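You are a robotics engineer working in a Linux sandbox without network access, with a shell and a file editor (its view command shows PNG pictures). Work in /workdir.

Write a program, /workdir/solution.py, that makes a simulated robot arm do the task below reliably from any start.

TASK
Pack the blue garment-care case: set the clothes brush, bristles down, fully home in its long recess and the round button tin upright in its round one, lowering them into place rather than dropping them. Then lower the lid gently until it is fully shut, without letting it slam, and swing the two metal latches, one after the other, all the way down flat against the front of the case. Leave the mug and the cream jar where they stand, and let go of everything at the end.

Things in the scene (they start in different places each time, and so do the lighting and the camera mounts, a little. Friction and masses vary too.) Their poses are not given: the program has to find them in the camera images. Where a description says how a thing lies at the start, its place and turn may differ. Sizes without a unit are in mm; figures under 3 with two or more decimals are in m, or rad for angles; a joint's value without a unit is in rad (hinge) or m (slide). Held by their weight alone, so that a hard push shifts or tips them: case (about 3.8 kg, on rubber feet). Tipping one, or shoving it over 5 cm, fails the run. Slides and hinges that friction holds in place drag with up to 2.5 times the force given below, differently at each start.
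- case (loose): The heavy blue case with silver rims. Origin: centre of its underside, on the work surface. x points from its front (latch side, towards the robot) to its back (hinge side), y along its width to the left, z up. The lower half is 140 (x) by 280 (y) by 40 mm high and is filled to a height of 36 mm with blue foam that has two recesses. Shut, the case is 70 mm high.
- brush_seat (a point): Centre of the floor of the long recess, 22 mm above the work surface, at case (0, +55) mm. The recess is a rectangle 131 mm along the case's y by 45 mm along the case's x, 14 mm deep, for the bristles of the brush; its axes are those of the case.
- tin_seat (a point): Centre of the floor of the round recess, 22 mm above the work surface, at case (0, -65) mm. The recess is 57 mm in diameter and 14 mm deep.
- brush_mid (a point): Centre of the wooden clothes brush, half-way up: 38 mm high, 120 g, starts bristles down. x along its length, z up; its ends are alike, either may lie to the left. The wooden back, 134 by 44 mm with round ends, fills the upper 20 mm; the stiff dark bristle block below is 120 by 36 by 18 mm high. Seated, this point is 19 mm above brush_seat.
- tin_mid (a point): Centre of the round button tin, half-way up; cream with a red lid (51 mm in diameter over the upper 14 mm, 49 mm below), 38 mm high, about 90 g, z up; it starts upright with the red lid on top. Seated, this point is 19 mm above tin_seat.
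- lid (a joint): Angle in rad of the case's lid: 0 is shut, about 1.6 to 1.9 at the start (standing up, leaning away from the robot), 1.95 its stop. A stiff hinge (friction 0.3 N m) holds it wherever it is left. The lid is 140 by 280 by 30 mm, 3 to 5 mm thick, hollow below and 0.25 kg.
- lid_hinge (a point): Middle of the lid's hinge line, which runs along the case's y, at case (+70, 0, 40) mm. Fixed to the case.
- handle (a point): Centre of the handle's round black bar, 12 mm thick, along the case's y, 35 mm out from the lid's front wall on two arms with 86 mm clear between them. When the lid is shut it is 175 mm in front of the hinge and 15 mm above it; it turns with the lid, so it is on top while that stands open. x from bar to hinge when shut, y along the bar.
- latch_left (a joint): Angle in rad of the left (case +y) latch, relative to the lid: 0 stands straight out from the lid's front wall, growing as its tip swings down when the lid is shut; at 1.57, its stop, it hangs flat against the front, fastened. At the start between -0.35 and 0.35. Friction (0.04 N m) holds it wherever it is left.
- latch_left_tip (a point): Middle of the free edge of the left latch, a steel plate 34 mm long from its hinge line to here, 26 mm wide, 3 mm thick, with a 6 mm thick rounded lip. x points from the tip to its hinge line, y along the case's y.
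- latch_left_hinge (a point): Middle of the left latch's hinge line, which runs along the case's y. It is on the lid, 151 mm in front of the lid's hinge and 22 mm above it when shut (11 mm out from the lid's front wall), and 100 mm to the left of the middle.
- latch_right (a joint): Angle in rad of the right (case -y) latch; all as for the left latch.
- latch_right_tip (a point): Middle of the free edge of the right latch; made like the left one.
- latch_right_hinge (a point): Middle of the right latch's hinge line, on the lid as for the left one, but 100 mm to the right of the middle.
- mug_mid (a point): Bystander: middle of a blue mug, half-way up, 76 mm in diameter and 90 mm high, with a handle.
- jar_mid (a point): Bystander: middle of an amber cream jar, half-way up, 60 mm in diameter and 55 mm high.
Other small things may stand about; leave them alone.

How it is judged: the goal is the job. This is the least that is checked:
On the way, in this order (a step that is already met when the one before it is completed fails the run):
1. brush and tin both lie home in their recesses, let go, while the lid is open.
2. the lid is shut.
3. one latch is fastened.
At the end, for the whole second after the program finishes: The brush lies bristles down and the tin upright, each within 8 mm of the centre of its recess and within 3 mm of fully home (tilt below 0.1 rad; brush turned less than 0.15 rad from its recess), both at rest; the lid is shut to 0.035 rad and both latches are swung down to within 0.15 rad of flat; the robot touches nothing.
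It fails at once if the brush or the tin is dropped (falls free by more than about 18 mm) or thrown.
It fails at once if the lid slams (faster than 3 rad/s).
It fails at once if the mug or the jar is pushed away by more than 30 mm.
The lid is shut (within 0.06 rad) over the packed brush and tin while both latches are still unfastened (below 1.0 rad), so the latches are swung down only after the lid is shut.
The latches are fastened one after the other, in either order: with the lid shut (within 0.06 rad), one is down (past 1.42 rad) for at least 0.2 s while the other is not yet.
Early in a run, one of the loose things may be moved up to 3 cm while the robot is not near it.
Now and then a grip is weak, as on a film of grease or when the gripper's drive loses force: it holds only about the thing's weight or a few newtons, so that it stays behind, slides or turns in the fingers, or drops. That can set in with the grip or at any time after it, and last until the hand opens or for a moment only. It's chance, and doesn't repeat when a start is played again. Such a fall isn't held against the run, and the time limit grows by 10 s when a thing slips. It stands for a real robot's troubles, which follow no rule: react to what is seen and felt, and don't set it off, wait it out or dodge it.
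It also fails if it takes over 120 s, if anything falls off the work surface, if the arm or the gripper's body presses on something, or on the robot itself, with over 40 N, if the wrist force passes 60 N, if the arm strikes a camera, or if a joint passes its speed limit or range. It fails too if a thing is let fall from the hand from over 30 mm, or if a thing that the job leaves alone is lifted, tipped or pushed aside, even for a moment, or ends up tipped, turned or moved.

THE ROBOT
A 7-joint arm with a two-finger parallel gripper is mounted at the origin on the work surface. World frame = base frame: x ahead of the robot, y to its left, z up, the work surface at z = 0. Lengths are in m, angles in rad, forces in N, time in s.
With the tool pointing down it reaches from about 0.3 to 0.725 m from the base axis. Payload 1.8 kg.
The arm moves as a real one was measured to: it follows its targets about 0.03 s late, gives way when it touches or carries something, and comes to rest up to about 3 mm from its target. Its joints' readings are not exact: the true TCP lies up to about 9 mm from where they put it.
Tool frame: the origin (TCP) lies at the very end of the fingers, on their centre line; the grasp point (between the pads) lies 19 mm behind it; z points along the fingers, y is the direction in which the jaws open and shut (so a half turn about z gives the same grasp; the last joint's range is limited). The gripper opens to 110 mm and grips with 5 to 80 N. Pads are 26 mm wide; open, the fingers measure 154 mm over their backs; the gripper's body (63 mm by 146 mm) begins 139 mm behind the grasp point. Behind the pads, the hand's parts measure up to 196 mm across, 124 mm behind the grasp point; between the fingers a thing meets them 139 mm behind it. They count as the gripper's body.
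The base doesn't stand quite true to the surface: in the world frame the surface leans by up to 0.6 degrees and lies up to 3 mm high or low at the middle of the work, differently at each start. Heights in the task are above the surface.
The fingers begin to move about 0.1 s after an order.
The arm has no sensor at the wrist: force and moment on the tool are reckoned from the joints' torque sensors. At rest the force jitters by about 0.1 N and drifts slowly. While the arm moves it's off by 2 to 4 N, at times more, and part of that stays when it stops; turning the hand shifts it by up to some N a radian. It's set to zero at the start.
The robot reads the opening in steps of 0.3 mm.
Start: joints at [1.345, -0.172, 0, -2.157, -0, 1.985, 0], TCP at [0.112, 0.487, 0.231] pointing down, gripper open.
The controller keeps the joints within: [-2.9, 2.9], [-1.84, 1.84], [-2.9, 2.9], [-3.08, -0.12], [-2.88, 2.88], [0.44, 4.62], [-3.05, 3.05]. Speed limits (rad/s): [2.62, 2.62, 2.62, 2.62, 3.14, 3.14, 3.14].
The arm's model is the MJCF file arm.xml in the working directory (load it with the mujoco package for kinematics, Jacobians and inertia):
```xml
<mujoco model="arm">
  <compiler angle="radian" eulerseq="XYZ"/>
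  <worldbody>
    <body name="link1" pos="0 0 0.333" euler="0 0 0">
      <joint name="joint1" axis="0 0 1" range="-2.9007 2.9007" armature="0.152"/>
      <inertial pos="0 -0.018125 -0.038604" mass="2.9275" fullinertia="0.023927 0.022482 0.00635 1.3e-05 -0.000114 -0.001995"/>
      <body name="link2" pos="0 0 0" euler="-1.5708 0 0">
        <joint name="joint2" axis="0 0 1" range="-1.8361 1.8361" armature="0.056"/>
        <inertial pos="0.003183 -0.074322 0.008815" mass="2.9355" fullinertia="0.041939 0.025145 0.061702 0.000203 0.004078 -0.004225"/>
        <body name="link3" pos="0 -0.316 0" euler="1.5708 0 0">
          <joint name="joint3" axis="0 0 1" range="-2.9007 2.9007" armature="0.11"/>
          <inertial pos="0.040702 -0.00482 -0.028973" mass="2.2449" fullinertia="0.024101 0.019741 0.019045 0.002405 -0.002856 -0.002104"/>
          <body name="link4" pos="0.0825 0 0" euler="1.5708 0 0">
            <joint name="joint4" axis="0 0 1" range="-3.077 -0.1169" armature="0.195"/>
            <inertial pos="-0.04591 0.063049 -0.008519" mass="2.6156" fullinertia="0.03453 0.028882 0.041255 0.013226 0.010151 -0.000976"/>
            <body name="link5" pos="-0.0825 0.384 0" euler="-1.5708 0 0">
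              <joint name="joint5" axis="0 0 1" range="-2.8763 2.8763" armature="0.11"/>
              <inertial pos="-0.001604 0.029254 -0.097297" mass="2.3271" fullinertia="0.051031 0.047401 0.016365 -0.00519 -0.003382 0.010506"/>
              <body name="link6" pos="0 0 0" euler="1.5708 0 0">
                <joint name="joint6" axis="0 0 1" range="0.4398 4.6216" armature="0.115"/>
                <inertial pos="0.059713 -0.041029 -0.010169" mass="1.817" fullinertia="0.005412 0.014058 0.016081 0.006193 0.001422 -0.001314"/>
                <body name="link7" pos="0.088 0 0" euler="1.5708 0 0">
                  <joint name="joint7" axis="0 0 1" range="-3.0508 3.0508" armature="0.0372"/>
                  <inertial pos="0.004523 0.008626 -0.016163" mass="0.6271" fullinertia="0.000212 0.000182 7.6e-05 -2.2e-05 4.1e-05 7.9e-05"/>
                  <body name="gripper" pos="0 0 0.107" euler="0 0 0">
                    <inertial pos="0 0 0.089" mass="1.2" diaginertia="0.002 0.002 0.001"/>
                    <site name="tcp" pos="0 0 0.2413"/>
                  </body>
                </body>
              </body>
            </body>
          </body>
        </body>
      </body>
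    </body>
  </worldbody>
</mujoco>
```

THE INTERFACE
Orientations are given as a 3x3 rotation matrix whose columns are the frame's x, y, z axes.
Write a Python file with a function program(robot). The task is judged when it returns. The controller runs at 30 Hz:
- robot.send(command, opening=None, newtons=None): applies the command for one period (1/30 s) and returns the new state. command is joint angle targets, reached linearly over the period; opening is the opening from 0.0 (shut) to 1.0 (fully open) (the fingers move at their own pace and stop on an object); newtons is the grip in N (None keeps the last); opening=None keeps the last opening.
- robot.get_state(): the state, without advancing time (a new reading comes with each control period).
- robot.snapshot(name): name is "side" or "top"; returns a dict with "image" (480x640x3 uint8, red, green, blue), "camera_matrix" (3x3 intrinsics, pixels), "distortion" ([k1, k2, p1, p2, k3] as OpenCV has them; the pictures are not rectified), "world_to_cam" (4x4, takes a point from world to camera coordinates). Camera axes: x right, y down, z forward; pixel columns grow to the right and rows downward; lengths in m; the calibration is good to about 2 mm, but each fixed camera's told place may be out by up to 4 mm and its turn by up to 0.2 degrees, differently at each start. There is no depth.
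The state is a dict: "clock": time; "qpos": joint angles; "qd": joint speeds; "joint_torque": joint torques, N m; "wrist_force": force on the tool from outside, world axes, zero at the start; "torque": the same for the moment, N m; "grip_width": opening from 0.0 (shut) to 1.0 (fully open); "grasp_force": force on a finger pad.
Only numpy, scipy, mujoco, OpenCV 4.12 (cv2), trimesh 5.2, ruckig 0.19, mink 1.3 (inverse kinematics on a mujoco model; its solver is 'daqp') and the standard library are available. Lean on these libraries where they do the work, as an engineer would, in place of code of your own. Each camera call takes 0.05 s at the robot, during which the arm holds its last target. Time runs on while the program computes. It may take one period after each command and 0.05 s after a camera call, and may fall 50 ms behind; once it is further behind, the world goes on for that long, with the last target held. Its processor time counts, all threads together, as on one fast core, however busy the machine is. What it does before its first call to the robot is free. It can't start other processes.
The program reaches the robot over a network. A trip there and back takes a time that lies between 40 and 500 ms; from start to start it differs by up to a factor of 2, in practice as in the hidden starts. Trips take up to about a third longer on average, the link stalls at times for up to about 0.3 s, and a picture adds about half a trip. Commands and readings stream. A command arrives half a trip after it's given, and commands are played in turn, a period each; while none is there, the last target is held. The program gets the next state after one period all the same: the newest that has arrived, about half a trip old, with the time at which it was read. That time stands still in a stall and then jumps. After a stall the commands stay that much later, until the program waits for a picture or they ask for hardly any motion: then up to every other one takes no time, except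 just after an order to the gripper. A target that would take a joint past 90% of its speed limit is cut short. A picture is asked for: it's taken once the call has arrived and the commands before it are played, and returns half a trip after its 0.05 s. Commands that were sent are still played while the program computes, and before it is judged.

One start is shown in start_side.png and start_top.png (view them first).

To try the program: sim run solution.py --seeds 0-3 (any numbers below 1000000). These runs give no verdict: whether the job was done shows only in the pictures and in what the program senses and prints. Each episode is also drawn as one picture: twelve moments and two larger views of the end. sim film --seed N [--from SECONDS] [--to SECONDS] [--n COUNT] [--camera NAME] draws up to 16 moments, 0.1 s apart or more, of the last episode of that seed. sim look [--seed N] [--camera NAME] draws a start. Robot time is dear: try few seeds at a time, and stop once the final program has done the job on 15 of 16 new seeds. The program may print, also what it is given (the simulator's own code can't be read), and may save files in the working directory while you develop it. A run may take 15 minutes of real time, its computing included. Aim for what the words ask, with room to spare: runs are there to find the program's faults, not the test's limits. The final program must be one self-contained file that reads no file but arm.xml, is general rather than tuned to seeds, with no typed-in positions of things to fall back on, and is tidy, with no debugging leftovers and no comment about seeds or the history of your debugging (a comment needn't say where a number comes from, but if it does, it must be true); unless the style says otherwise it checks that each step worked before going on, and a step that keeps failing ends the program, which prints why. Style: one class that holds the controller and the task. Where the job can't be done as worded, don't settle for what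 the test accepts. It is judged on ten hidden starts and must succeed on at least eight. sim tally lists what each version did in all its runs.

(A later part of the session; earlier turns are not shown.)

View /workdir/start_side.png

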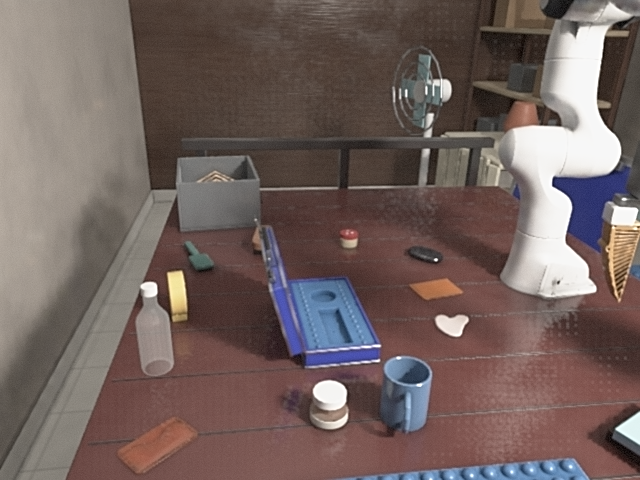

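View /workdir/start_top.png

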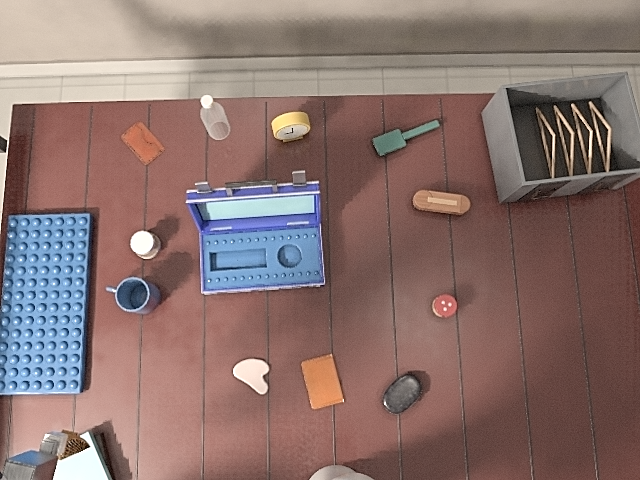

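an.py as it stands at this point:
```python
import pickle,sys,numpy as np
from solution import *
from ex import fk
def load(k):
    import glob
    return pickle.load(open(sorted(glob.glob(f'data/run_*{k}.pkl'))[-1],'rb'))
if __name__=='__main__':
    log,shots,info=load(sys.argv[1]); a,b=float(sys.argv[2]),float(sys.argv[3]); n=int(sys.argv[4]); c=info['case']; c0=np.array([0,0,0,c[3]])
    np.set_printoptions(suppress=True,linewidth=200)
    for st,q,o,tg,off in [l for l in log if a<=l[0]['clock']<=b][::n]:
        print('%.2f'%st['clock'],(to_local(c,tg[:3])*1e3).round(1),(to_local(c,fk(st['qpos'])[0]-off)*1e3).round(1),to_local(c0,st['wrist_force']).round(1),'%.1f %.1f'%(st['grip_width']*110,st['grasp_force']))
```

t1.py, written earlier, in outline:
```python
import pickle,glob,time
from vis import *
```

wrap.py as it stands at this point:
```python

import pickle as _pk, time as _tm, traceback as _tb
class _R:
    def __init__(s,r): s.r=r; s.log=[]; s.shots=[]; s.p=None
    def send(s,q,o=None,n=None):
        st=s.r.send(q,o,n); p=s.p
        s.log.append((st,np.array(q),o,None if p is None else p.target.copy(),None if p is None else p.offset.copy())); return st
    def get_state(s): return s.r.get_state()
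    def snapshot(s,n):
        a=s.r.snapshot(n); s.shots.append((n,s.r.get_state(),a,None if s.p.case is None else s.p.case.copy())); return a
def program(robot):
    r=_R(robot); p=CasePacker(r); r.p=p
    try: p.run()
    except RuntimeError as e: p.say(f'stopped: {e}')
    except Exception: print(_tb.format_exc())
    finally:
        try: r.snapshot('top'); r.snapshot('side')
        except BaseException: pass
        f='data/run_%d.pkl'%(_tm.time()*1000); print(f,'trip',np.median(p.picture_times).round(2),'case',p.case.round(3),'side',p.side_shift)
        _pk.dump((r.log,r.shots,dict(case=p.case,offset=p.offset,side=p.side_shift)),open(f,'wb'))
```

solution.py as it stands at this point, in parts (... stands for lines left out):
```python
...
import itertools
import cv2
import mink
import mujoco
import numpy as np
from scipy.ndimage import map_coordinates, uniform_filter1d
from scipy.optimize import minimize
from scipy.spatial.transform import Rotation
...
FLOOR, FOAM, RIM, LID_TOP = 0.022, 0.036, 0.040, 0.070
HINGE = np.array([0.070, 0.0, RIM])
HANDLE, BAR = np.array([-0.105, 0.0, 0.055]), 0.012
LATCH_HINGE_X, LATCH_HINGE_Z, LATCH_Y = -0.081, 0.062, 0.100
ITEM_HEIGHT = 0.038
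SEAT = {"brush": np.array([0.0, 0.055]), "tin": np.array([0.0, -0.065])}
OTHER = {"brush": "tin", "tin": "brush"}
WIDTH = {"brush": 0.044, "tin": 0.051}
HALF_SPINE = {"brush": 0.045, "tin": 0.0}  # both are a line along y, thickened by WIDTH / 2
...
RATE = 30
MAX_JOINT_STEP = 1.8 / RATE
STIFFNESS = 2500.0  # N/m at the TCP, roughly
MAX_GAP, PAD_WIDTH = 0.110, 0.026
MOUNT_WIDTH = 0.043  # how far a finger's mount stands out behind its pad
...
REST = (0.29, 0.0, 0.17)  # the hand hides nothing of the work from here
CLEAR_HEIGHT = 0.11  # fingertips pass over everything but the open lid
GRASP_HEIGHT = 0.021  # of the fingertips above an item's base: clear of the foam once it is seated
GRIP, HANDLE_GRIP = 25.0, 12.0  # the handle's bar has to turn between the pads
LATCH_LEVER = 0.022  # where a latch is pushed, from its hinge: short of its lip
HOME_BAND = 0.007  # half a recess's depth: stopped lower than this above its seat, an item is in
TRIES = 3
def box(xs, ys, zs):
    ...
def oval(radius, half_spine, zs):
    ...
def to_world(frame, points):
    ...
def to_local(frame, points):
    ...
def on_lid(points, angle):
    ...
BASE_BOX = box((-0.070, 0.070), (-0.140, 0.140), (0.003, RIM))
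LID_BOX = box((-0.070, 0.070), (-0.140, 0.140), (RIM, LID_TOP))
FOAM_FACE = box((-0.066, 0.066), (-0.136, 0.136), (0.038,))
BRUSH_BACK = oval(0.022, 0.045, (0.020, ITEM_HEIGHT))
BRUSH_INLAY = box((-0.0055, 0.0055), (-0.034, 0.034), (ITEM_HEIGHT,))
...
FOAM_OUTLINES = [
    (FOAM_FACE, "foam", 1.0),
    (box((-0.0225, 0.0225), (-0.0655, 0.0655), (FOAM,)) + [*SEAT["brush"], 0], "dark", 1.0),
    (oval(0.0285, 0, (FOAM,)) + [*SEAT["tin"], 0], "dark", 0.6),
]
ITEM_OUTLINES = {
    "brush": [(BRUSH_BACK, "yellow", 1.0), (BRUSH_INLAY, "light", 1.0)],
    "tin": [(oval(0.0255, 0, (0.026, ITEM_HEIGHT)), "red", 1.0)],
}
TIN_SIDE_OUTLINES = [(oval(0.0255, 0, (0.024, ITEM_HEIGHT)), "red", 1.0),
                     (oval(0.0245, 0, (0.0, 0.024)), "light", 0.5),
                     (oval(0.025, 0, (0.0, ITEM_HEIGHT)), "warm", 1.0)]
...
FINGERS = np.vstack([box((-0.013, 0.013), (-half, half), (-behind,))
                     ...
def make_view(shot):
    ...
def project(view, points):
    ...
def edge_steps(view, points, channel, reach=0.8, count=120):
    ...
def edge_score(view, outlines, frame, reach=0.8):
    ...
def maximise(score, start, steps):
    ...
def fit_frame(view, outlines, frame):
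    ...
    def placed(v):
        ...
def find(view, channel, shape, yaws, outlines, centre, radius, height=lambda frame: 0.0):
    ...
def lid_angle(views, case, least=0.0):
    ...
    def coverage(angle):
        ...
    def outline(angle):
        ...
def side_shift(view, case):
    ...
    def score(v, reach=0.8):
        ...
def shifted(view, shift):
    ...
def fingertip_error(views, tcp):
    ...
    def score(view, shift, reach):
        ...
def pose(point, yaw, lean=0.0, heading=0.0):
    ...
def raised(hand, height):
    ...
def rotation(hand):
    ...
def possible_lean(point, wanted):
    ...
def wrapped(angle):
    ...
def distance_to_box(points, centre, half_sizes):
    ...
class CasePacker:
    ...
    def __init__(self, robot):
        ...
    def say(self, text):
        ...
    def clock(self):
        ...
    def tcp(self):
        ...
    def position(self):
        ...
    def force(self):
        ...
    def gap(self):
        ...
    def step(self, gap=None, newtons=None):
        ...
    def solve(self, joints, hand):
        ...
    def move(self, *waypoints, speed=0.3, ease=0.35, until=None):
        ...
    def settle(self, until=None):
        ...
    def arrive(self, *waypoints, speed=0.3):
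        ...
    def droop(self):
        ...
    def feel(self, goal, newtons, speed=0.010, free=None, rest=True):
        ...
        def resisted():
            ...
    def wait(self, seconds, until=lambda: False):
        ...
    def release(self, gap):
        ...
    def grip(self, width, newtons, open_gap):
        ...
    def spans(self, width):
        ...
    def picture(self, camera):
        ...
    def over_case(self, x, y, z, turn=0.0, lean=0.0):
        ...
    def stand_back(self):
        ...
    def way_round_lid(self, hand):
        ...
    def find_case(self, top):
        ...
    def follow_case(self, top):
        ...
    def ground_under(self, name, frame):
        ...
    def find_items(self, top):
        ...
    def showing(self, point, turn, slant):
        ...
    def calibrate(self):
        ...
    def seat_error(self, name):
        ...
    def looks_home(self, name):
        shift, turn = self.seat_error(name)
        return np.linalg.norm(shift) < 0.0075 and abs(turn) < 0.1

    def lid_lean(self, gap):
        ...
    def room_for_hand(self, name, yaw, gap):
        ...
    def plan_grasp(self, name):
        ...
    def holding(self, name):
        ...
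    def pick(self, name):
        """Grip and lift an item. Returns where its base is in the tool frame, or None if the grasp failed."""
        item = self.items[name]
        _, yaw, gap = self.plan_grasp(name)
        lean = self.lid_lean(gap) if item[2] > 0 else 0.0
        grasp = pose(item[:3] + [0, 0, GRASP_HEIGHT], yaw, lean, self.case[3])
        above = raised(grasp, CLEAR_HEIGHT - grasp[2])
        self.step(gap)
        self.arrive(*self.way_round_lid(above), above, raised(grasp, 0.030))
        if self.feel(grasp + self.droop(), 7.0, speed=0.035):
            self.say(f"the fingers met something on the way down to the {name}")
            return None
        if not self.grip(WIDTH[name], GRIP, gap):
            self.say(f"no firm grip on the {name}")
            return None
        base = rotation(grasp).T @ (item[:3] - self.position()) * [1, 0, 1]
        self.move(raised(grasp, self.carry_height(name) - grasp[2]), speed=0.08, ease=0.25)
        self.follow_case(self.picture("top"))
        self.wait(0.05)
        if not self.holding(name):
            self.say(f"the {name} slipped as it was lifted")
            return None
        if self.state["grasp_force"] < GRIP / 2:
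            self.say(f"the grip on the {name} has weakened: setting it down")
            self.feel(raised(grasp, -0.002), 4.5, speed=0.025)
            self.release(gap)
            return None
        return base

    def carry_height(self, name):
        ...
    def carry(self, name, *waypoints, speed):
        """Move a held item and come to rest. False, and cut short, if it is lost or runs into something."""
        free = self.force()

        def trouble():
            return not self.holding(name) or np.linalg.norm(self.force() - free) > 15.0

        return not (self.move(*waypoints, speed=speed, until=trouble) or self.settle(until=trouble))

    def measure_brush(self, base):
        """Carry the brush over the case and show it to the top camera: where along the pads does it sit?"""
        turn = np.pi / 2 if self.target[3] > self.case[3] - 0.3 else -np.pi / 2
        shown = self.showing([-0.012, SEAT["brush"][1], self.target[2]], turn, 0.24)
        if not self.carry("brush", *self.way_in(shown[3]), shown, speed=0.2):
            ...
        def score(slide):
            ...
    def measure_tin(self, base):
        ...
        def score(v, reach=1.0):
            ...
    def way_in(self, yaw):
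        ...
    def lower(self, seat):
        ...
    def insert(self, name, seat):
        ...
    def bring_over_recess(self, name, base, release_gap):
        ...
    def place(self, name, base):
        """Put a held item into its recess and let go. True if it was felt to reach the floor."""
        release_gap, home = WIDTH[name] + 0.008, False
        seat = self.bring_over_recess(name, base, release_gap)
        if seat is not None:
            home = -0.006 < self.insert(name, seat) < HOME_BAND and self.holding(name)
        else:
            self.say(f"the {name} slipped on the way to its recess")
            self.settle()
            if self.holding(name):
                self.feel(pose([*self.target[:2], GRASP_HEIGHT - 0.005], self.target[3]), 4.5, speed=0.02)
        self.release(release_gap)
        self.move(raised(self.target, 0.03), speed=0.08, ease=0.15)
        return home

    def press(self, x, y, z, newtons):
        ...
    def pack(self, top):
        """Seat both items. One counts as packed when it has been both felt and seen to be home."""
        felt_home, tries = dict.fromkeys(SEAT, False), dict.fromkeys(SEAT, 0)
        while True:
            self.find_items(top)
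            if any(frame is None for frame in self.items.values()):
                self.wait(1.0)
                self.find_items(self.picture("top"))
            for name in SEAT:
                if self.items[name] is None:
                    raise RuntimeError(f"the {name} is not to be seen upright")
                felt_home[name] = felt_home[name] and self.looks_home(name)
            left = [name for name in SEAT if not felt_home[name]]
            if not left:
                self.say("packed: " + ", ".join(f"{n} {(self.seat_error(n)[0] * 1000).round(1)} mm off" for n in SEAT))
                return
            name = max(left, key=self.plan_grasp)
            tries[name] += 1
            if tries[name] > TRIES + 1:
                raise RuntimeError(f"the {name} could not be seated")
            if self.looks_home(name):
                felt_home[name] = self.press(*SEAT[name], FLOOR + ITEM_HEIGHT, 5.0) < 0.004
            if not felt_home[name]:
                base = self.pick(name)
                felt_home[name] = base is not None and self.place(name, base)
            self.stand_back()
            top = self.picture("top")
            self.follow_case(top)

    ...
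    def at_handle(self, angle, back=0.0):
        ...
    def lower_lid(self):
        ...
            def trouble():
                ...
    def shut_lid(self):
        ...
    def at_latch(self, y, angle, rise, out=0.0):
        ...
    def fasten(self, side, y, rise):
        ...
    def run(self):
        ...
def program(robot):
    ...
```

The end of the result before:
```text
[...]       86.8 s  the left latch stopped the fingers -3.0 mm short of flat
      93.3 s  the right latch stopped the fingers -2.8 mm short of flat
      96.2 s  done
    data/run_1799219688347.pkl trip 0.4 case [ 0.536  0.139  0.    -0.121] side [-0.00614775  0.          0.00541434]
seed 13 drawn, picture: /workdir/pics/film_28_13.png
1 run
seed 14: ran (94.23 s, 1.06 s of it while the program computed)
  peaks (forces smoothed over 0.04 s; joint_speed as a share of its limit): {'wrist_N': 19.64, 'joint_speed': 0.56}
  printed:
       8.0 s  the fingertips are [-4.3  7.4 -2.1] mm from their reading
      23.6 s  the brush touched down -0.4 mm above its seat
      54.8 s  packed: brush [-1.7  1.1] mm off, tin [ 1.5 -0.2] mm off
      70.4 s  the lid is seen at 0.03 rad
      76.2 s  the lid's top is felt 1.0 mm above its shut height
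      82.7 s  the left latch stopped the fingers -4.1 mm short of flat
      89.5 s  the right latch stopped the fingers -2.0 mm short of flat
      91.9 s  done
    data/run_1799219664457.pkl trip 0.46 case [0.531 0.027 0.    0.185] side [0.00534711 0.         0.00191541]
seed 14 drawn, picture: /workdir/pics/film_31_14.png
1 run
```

```bash
cd /workdir; cat > t10.py <<'E'
from an import *
from t1 import draw
ims=[]
for k in sys.argv[1:]:
    log,shots,info=load(k); c=info['case']; row=[]
    for n,st,a,_ in shots[5:]:
        if n=='top' and np.linalg.norm(fk(st['qpos'])[0]-REST)<.02 and len(row)<3:
            im=draw(make_view(a),a,[],to_world(c,[0,-.1,.03]),107,3); cv2.putText(im,'%s %.1f'%(k,st['clock']),(5,25),0,.8,(0,255,255),2); row.append(im)
    ims.append(np.hstack(row))
cv2.imwrite('m.png',np.vstack(ims))
E
python t10.py 8491 8347 4457; python an.py 8491 29.5 35 3
```

View /workdir/m.png

```text
29.50 [ -14.1 -159.   101. ] [ -16.6 -243.4   99.8] [-2.8 -2.9 -0.6] 47.5 25.0
29.60 [ -12.8 -139.1  101. ] [ -16.5 -230.8   99.5] [-1.4 -1.5 -0.7] 47.5 25.0
29.71 [ -11.5 -119.3  101. ] [ -16.3 -204.2   99.6] [-2.2  2.1 -0.7] 47.5 25.0
29.81 [ -10.3 -101.   101. ] [ -16.1 -185.7   99.9] [-0.8  1.4 -1.4] 47.5 25.0
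29.93 [ -9.3 -85.5 101. ] [ -16.  -167.5  100.2] [-1.6 -0.8 -0.8] 47.5 25.0
30.02 [ -8.6 -74.5 101. ] [ -14.8 -148.5  100.6] [-0.7  0.3 -0.7] 47.5 25.0
30.07 [ -8.2 -68.3 101. ] [ -13.9 -137.2  100.6] [-0.8  1.1 -1. ] 47.5 25.0
30.23 [ -8.  -65.6 101. ] [ -11.5 -105.6   99.7] [-1.9  2.2 -2. ] 47.5 25.0
30.32 [ -8. -65. 101.] [-10.5 -89.1  99.7] [-1.6  1.  -1.2] 47.5 25.0
30.43 [ -8. -65. 101.] [ -9.6 -74.6 100. ] [-1.4  1.6 -1.6] 47.5 25.0
30.53 [ -8. -65. 101.] [ -9.1 -67.1  99.9] [-2.   2.  -1.1] 47.5 25.0
30.60 [ -8. -65. 101.] [ -8.8 -65.3  99.8] [-2.2  1.  -1.1] 47.5 25.0
30.73 [ -8. -65. 101.] [ -8.5 -65.1  99.9] [-2.4  1.  -0.8] 47.5 25.0
30.82 [ -8. -65. 101.] [ -8.5 -65.2  99.9] [-2.4  1.1 -1. ] 47.5 25.0
31.27 [ -7.9 -65.  101. ] [ -8.5 -65.1  99.9] [-2.4  1.1 -0.9] 47.5 25.0
31.32 [ -7.3 -65.  100.7] [ -8.5 -65.1  99.9] [-2.5  1.1 -0.9] 47.5 25.0
31.42 [ -5.9 -65.   99.9] [ -8.5 -65.1  99.9] [-2.5  1.2 -0.9] 47.5 25.0
31.58 [ -3.6 -65.   97.8] [ -8.3 -65.2  99.9] [-2.8  1.  -1. ] 47.5 25.0
31.68 [ -1. -65.  94.] [ -8.1 -65.2  99.8] [-2.8  1.2 -1. ] 47.5 25.0
31.77 [  1.1 -65.   88.5] [ -7.3 -65.2  99.4] [-2.9  1.  -0.6] 47.5 25.0
31.88 [  2.4 -65.   81.9] [ -5.7 -65.3  97.8] [-2.3  1.1 -0.2] 47.5 25.0
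31.98 [  2.9 -65.   75.5] [ -3.1 -65.3  94.4] [-2.2  0.7  1.2] 47.5 25.0
32.08 [  2.9 -65.   73.5] [ -0.  -65.1  92.8] [-6.7 -0.1 19.9] 47.5 25.0
32.17 [  2.9 -65.   73.5] [  0.5 -65.   92.5] [-9.2 -0.3 27. ] 47.5 25.0
32.28 [  2.9 -65.   73.5] [  0.5 -65.1  91.5] [-10.8  -0.9  36.8] 47.5 25.0
32.38 [  2.9 -65.   73.5] [  0.7 -65.1  90.8] [-11.4  -1.2  38.4] 47.5 25.0
32.47 [  2.9 -65.   72.8] [  0.7 -65.1  90.8] [-11.5  -1.1  38.2] 47.5 25.0
32.57 [  2.9 -65.   70.9] [  0.7 -65.1  90.8] [-11.5  -1.1  38.2] 47.5 25.0
32.58 [  2.9 -65.   68.9] [  0.7 -65.1  90.8] [-11.5  -1.1  38.2] 47.5 25.0
32.77 [  2.9 -65.   66.9] [  0.7 -65.1  90.7] [-11.8  -1.2  40. ] 47.5 25.0
32.88 [  2.9 -65.   64.9] [  0.7 -65.1  90.7] [-11.8  -1.3  41. ] 47.5 25.0
32.97 [  2.9 -65.   62.9] [  0.8 -65.1  89.9] [-11.5  -1.5  40.4] 47.5 25.0
33.06 [  2.9 -65.   60.9] [  1.5 -65.1  87.1] [-10.2  -2.3  39. ] 47.5 25.0
33.15 [  2.9 -65.   58.9] [  2.3 -65.   84.1] [-9.5 -2.4 38.8] 47.5 25.0
33.26 [  2.9 -65.   56.9] [  2.6 -65.   82.8] [-9.8 -2.8 40. ] 47.5 25.0
33.38 [  2.9 -65.   54.9] [  2.6 -65.1  82.4] [-9.6 -2.5 40.7] 47.5 25.0
33.47 [  2.9 -65.   52.9] [  3.1 -65.   80.2] [-9.3 -2.6 40.8] 47.5 25.0
33.54 [  2.9 -65.   50.9] [  3.6 -65.   77.9] [-8.7 -2.3 39.6] 47.5 25.0
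33.67 [  2.9 -65.   48.9] [  4.  -65.   75.9] [-10.   -2.3  42. ] 47.5 27.2
33.77 [  2.9 -65.   48.8] [  3.9 -65.   75.8] [-10.   -2.2  45. ] 47.5 27.5
33.88 [  2.9 -65.   52.2] [  3.9 -65.   75.6] [-10.6  -2.4  48.8] 47.5 28.6
33.98 [  2.9 -65.   56.2] [  3.9 -65.   75.3] [-11.6  -2.6  52.2] 47.5 30.3
34.08 [  2.9 -65.   60.2] [  4.  -65.   75.1] [-12.4  -3.   55.1] 47.5 32.4
34.17 [  2.9 -65.   64.2] [  4.1 -65.   75.2] [-12.   -2.8  51.2] 47.5 32.1
34.23 [  2.9 -65.   68.2] [  4.1 -65.   75.3] [-11.2  -2.5  46.9] 47.5 31.7
34.37 [  2.9 -65.   72.1] [  4.2 -65.   75.6] [-8.6 -1.6 36.4] 47.5 30.9
34.47 [  2.9 -65.   74. ] [  4.2 -65.   75.8] [-6.6 -1.2 28.5] 47.5 30.3
34.56 [  2.9 -65.   74. ] [  4.3 -65.   76. ] [-4.7 -0.5 21.1] 47.5 29.8
34.66 [  2.9 -65.   74. ] [  4.3 -64.9  76.3] [-3.  -0.1 13.4] 47.5 29.2
34.73 [  2.9 -65.   74. ] [  4.3 -64.9  76.4] [-1.8  0.1  9.1] 47.5 28.8
34.86 [  2.9 -65.   74. ] [  4.3 -64.9  76.5] [-1.4  0.1  7.4] 47.5 28.4
34.95 [  2.9 -65.   74. ] [  4.3 -64.9  76.5] [-1.3  0.1  7.4] 47.5 28.4
```

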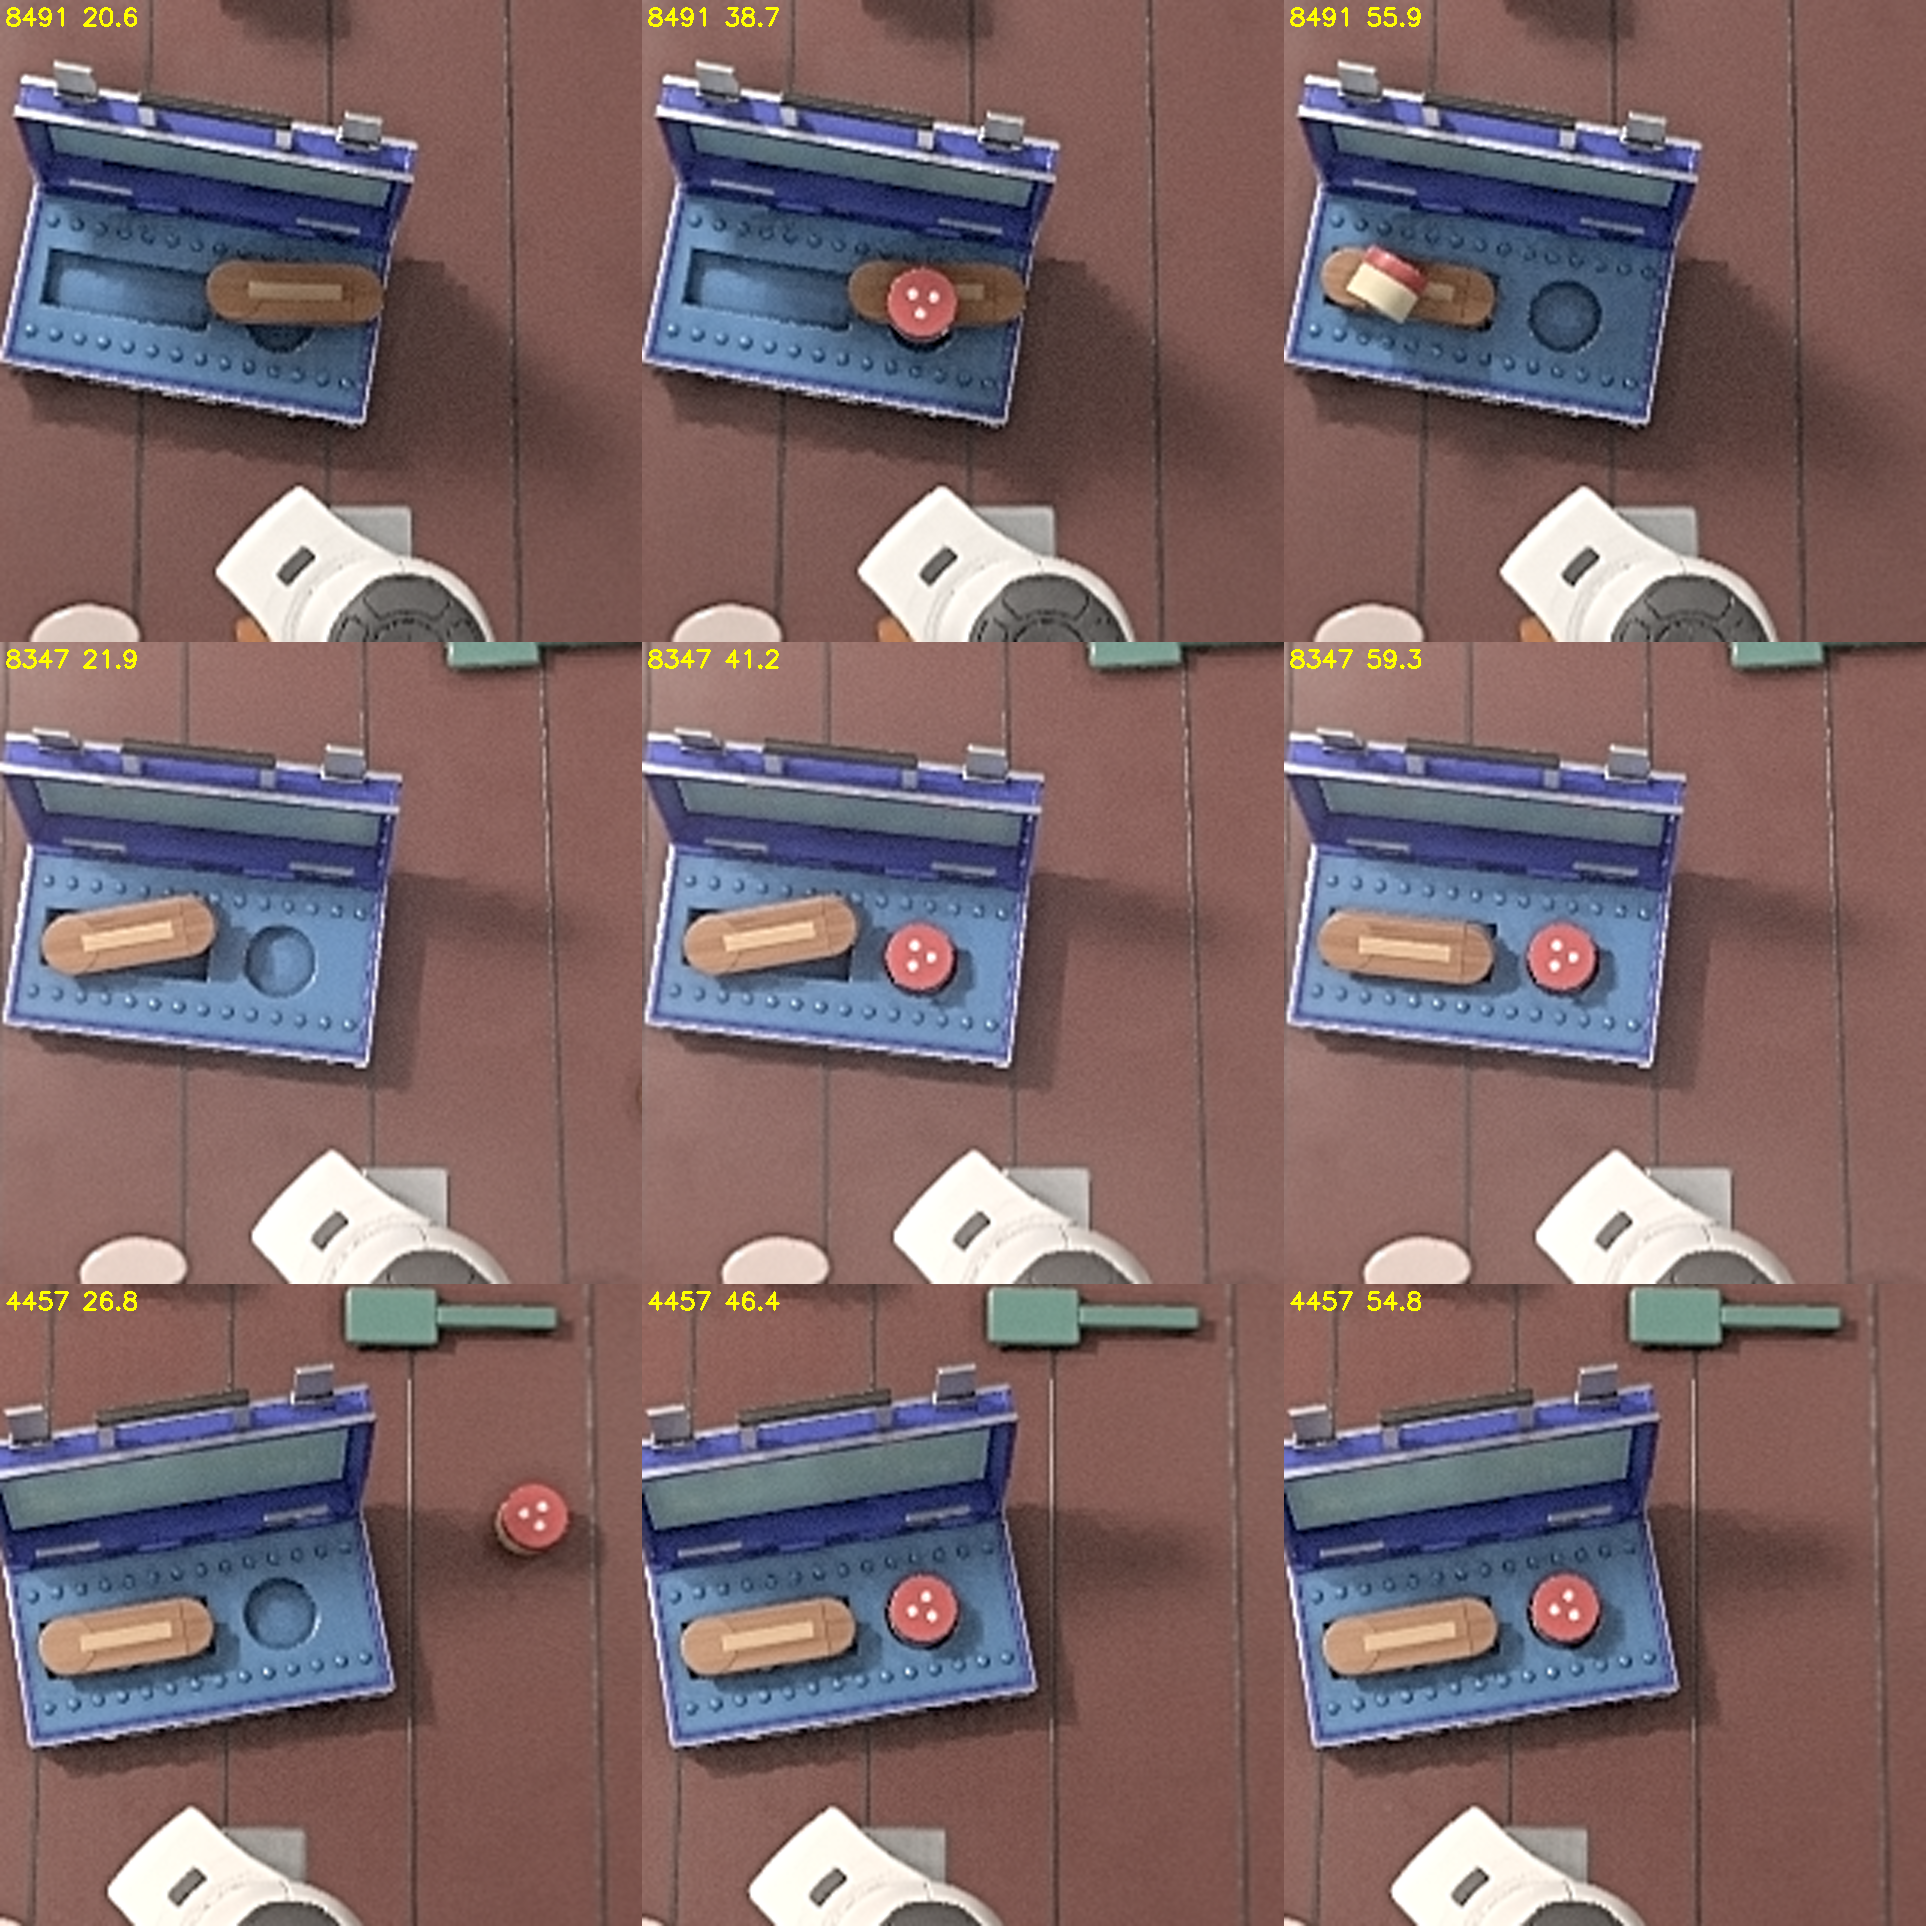

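```bash
cd /workdir; python an.py 8347 44 57.5 7; cat > t11.py <<'E'
from an import *
from t1 import draw
log,shots,info=load('8347'); c=info['case']; row=[]
for n,st,a,_ in shots:
    if n=='top' and 49<st['clock']<60:
        v=make_view(a); pts=[to_world(c,FOAM_OUTLINES[1][0])]
        if st['clock']>58:
            for dx in(0,-.004,-.007):
                f=fit_frame(v,ITEM_OUTLINES['brush'],np.array([*to_world(c,[dx,.055,.022]),c[3]])); print(to_local(c,f[:3]),f[3]-c[3],edge_score(v,ITEM_OUTLINES['brush'],f))
            pts+=[to_world(f,o[0]) for o in ITEM_OUTLINES['brush']]; row.append(draw(v,a,[],to_world(c,[0,.055,.04]),40,8))
        row.append(draw(v,a,pts,to_world(c,[0,.055,.04]),40,8))
cv2.imwrite('m.png',np.hstack(row))
E
python t11.py; sim film --seed 13 --from 55 --to 60 --n 4
```

View /workdir/m.png

```text
44.00 [ 3.3 52.  66. ] [ 3.8 51.9 72.7] [ 1.7  0.5 -0.2] 63.9 0.0
44.23 [ 3.2 52.1 57.8] [ 3.2 51.6 69.4] [1.7 0.  0.7] 63.9 0.0
44.46 [ 3.1 52.1 49.7] [ 3.4 51.7 59.5] [ 1.4 -1.   0.2] 63.9 0.0
44.67 [ 3.1 52.1 43.3] [ 3.1 51.7 52.7] [ 1.1 -0.9 -0. ] 63.9 0.0
44.92 [ 3.1 52.1 43.3] [ 3.1 51.7 44.1] [1.  0.2 0.4] 63.9 0.0
45.15 [ 3.1 52.1 43.3] [ 3.4 51.9 42.4] [ 0.8 -0.4  0.6] 63.9 0.0
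45.41 [ 3.1 52.1 43.3] [ 3.4 51.9 42.4] [ 1.  -0.4  0.6] 63.9 0.0
45.62 [ 3.1 52.1 43.3] [ 3.4 51.9 42.4] [ 1.  -0.5  0.5] 55.0 0.0
45.86 [ 3.1 52.1 43.3] [ 4.5 51.9 42.7] [ 3.1 -0.1 -0.9] 44.3 24.0
46.09 [ 3.1 52.1 43.4] [ 4.5 51.9 42.7] [ 3.1 -0.2 -0.9] 44.3 24.0
46.33 [ 3.1 52.1 48.7] [ 4.5 51.9 42.7] [ 3.2 -0.1 -0.9] 44.3 24.0
46.56 [ 3.2 52.1 64.6] [ 4.8 52.1 43.7] [ 2.3 -0.4 -1.8] 44.3 23.9
46.79 [ 3.3 52.  83.2] [ 4.4 52.3 58.9] [ 3.1 -0.3 -1.1] 44.3 23.9
47.02 [ 3.4 52.  97.5] [ 4.4 52.2 75.8] [ 3.5  0.3 -1.1] 44.3 23.9
47.27 [  3.4  52.  101. ] [ 4.3 52.1 93.8] [ 0.7 -0.7 -1.8] 44.3 23.9
47.88 [  3.3  52.  101. ] [ 4.2 52.  98.9] [ 1.1 -0.7 -1.8] 44.3 23.9
48.10 [  2.   52.3 101. ] [ 4.2 52.  98.9] [ 1.3 -0.8 -1.6] 44.3 23.9
48.37 [ -1.2  52.9 101. ] [ 4.7 52.4 99.8] [ 2.7 -0.5 -1.8] 44.3 23.9
48.59 [ -5.3  53.7 101. ] [  2.   52.7 100.3] [ 2.4 -1.1 -1. ] 44.3 23.9
48.83 [ -9.1  54.4 101. ] [ -2.6  52.8 100.3] [ 2.1 -0.5 -2.4] 44.3 23.9
49.07 [-11.5  54.9 101. ] [ -7.2  53.7 100. ] [ 1.3 -0.4 -1.9] 44.3 23.9
49.27 [-12.  55. 101.] [-11.   53.9  99.1] [ 0.2 -1.2 -1.8] 44.3 23.9
49.53 [-12.  55. 101.] [-11.7  54.2  99.1] [ 0.5 -1.1 -2.4] 44.3 23.9
49.77 [-12.  55. 101.] [-11.8  54.1  99.1] [ 0.5 -1.  -2.2] 44.3 23.9
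50.32 [-11.7  55.1 100.9] [-11.8  54.1  99.1] [ 0.5 -1.  -2.2] 44.3 23.9
50.58 [-10.   55.4 100.3] [-11.8  54.1  99.1] [ 0.4 -1.1 -2.2] 44.3 23.9
50.80 [-7.  56.1 99.3] [-12.8  53.5  99. ] [ 0.6 -1.2 -1.9] 44.3 23.9
51.04 [-3.9 56.8 98.3] [-11.3  54.4  98.6] [ 0.5  0.4 -0.9] 44.3 23.9
51.23 [-1.2 57.3 94.4] [-8.5 55.3 97.7] [-0.3  0.3 -2. ] 44.3 23.9
51.52 [-0.1 57.6 82.3] [-4.4 56.4 95.9] [-0.5  0.8 -1. ] 44.3 23.9
51.76 [ 0.  57.6 69.2] [-1.1 57.3 90. ] [ 2.2  2.  -1.6] 44.3 23.9
51.98 [ 0.  57.6 64.9] [-1.3 56.9 76. ] [ 0.7  0.1 -1.8] 44.3 23.9
52.22 [ 0.  57.6 64.7] [-0.4 57.2 65.3] [ 0.1  0.3 -1.6] 44.3 23.9
52.45 [ 0.  57.6 64.7] [-0.3 57.3 63.8] [ 0.4  0.7 -1.4] 44.3 23.9
52.68 [ 0.2 57.9 63.9] [-0.3 57.3 63.8] [ 0.5  0.7 -1.4] 44.3 23.9
52.92 [ 0.3 58.  62.7] [-0.3 57.2 63.5] [ 0.2  0.8 -1.5] 44.3 23.9
53.10 [ 0.3 58.  60.4] [-0.2 57.3 62.4] [ 0.2  0.9 -1.2] 44.3 23.9
53.38 [ 0.3 58.  58. ] [ 0.  57.4 59.9] [-0.1  1.1 -1. ] 44.3 23.9
53.61 [ 0.3 58.  55.7] [-0.  57.4 57.7] [ 0.7  1.1 -0.8] 44.3 23.9
53.83 [ 0.3 58.  53.4] [ 0.  57.4 55.9] [ 0.8  1.4 -0.7] 44.3 23.9
54.08 [ 0.3 58.  51. ] [-0.  57.4 53.1] [ 1.6  1.5 -1. ] 44.3 23.9
54.32 [ 0.3 58.  48.7] [-0.  57.4 51. ] [ 1.3  1.7 -1.2] 44.3 23.9
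54.55 [ 0.3 58.  46.4] [-0.  57.4 48.6] [ 1.4  2.1 -1.2] 44.3 23.9
54.78 [ 0.3 58.  44. ] [ 0.  57.4 47.1] [0.6 1.2 0.4] 44.3 24.1
55.00 [ 0.3 58.  41.7] [ 0.1 57.4 45.8] [-0.1  0.8  2.6] 44.3 24.4
55.22 [ 0.3 58.  39.4] [ 0.1 57.4 44.2] [0.2 0.5 3. ] 44.1 24.6
55.48 [ 0.3 58.  42.4] [ 0.2 57.5 41.8] [ 0.4 -0.6  3. ] 43.8 24.8
55.72 [ 0.3 58.  42.4] [ 0.5 57.7 41.9] [ 0.1 -0.1  1.7] 43.8 24.7
55.94 [ 0.3 58.  42.4] [ 0.6 57.8 42.1] [ 0.3 -0.   1. ] 43.8 24.7
56.17 [ 0.3 58.  42.4] [ 0.6 57.8 42.1] [ 0.3 -0.   1. ] 43.8 24.7
56.42 [ 0.3 58.  43.5] [ 0.3 57.7 41.9] [ 0.6  0.3 -0.7] 51.9 0.3
56.59 [ 0.3 58.  58.4] [ 0.3 57.7 41.9] [ 0.5  0.2 -0.8] 51.9 0.3
56.85 [ 0.3 58.  71.8] [ 1.3 58.2 49.7] [ 0.  -0.8 -1.9] 51.9 0.3
57.12 [ 0.3 58.  74.1] [ 1.4 58.3 71.4] [1.8 1.6 3. ] 51.9 0.0
57.32 [-5.  52.7 89.8] [ 1.  58.1 72.2] [2.  1.1 2.3] 51.9 0.0
[-0.00712029  0.05622516  0.022     ] 0.0074225227982610414 2.7767205
[-0.00712812  0.0562062   0.022     ] 0.0075113880251642395 2.7767248
[-0.00712442  0.05620965  0.022     ] 0.007523309724091293 2.7767303
picture: /workdir/pics/part_4_13.png
```

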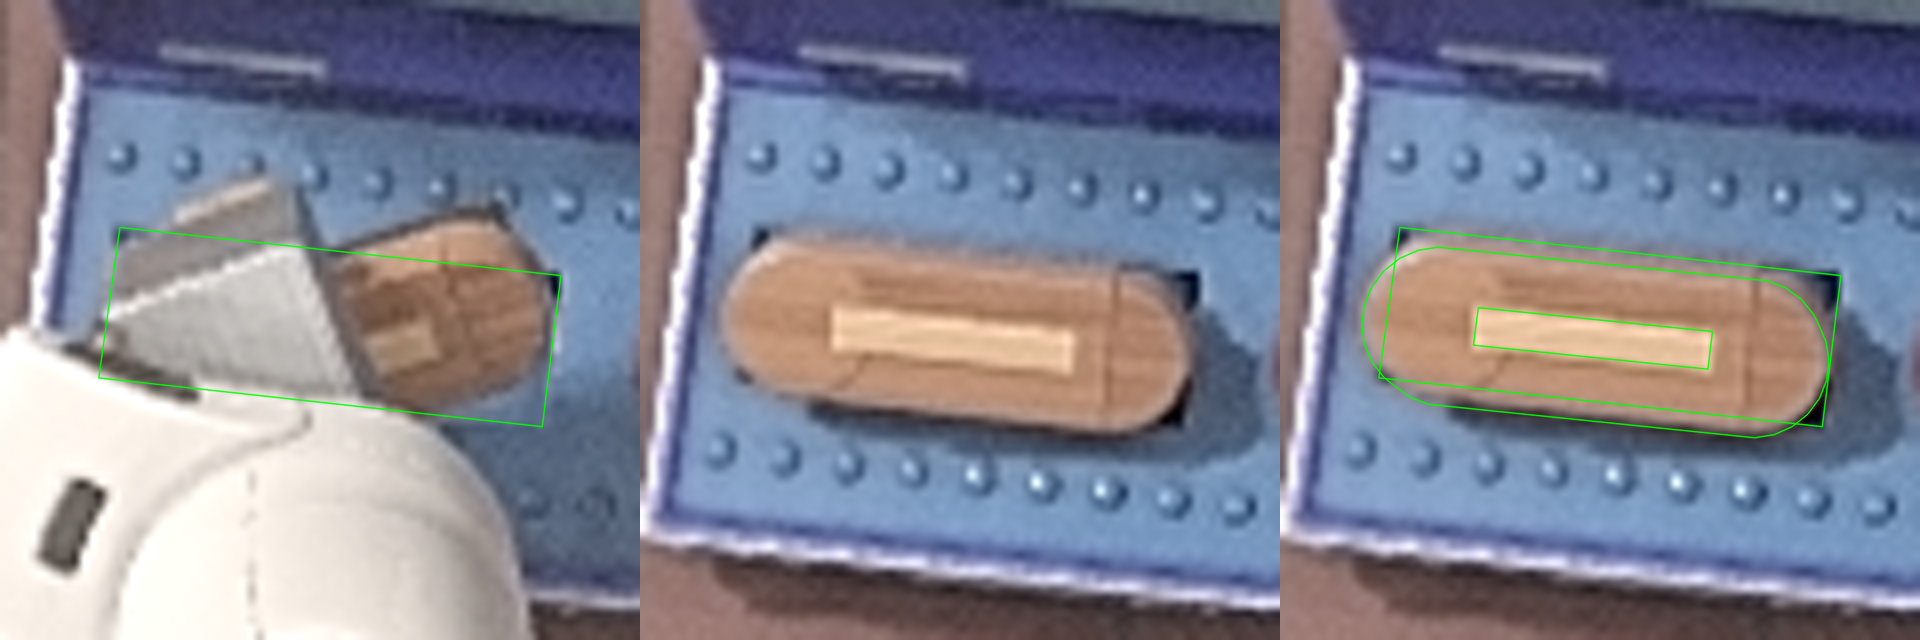

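```bash
cd /workdir; python - <<'E'
s=open('solution.py').read()
def rep(a,b):
    global s
    assert s.count(a)==1,a
    s=s.replace(a,b)
rep('''        return np.linalg.norm(shift) < 0.0075 and abs(turn) < 0.1
''','''        if name == "tin":
            return np.linalg.norm(shift) < 0.006
        return abs(shift[0]) < 0.0055 and abs(shift[1]) < 0.007 and abs(turn) < 0.1
''')
rep('''        return not (self.move(*waypoints, speed=speed, until=trouble) or self.settle(until=trouble))
''','''        if not (self.move(*waypoints, speed=speed, until=trouble) or self.settle(until=trouble)):
            return True
        if self.holding(name):
            self.move(np.array([*self.position() + [0, 0, 0.005], *self.target[3:]]), speed=0.15, ease=0.07)
        self.settle()
        return False

    def straighten_brush(self):
        """Lay a brush that may be held askew across its recess and grip it anew. Returns as pick does."""
        flat = self.over_case(-0.004, SEAT["brush"][1], FOAM + GRASP_HEIGHT, np.pi / 2 - 0.9)
        lifted, gap = raised(flat, self.target[2] - flat[2]), WIDTH["brush"] + 0.024
        if self.carry("brush", lifted, speed=0.2):
            self.feel(raised(flat, -0.014), 4.5, speed=0.018)
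        self.release(gap)
        self.move(flat, speed=0.05, ease=0.07)
        if not self.grip(WIDTH["brush"], GRIP, gap):
            return None
        base = np.array([0.0, 0.0, self.position()[2] - FOAM])
        self.move(lifted, speed=0.08, ease=0.15)
        return base
''')
rep('''            self.say(f"the {name} slipped on the way to its recess")
            self.settle()
''','''            self.say(f"the {name} slipped or met something on the way to its recess")
''')
rep('''            self.release(gap)
            return None
        return base

    def carry_height''','''            self.release(gap)
            return None
        return self.straighten_brush() if name == "brush" and item[2] > 0 else base

    def carry_height''')
rep('''name = max(left, key=self.plan_grasp)''','''name = max(left, key=lambda n: (self.items[n][2] > 0, self.plan_grasp(n)))  # a stray in the case first''')
rep('''                felt_home[name] = base is not None and self.place(name, base)
''','''                maybe_askew = name == "tin" and self.items[name][2] > 0
                felt_home[name] = base is not None and self.place(name, base) and not maybe_askew
''')
rep('''if tries[name] > TRIES + 1:''','''if tries[name] > TRIES + 2:''')
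open('solution.py','w').write(s)
E
sed -i 's/>-0.10:/>-0.20:/' injD.py; sed "s/brush/tin/g; s/>-0.19:/>-0.22:/" injB.py > injD.py
for v in B:12 C:13 D:15; do n=${v%:*}; cat solution.py inj$n.py wrap.py | sed 's/try: p.run()/try: p.pack(p.calibrate())/' > dbg$n.py; sim run dbg$n.py --seeds ${v#*:} > o$n.txt 2>&1 & done; wait; cat oB.txt oC.txt oD.txt
```

```text
seed 12: ran (64.05 s, 0.97 s of it while the program computed)
  peaks (forces smoothed over 0.04 s; joint_speed as a share of its limit): {'wrist_N': 10.53, 'joint_speed': 0.56}
  printed:
       8.0 s  the fingertips are [-3.2  5.1 -3.1] mm from their reading
      16.4 s  INJECT
      17.4 s  the brush slipped or met something on the way to its recess
      39.8 s  the brush touched down -0.2 mm above its seat
      58.1 s  the tin touched down -1.2 mm above its seat
      62.0 s  packed: brush [-1.1  1.8] mm off, tin [1.4 0.8] mm off
    data/run_1799219931544.pkl trip 0.34 case [ 0.54   0.106  0.    -0.164] side [0.0035006  0.         0.00369673]
seed 12 drawn, picture: /workdir/pics/film_32_12.png
1 run
seed 13: ran (51.18 s, 0.87 s of it while the program computed)
  peaks (forces smoothed over 0.04 s; joint_speed as a share of its limit): {'wrist_N': 11.65, 'joint_speed': 0.57}
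  printed:
       7.9 s  the fingertips are [ 4.6  6.2 -2.9] mm from their reading
      17.1 s  INJECT
      18.1 s  the brush slipped or met something on the way to its recess
      44.9 s  the tin touched down 0.8 mm above its seat
      48.8 s  packed: brush [-0.5 -4.4] mm off, tin [1.6 0.4] mm off
    data/run_1799219893365.pkl trip 0.44 case [ 0.536  0.139  0.    -0.121] side [-0.00613347  0.          0.00549234]
seed 13 drawn, picture: /workdir/pics/film_34_13.png
1 run
seed 15: ran (74.98 s, 0.84 s of it while the program computed)
  peaks (forces smoothed over 0.04 s; joint_speed as a share of its limit): {'wrist_N': 15.41, 'joint_speed': 0.56}
  printed:
       8.7 s  the fingertips are [-3.   3.6 -2.2] mm from their reading
      26.3 s  the brush touched down 5.4 mm above its seat
      39.5 s  INJECT
      40.6 s  the tin slipped or met something on the way to its recess
      58.9 s  the tin touched down 0.8 mm above its seat
      72.5 s  packed: brush [-1.3  0.9] mm off, tin [2.3 1.4] mm off
    data/run_1799219949594.pkl trip 0.5 case [ 0.544  0.163  0.    -0.228] side [-0.00157918  0.         -0.00249659]
seed 15 drawn, picture: /workdir/pics/film_33_15.png
1 run
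```

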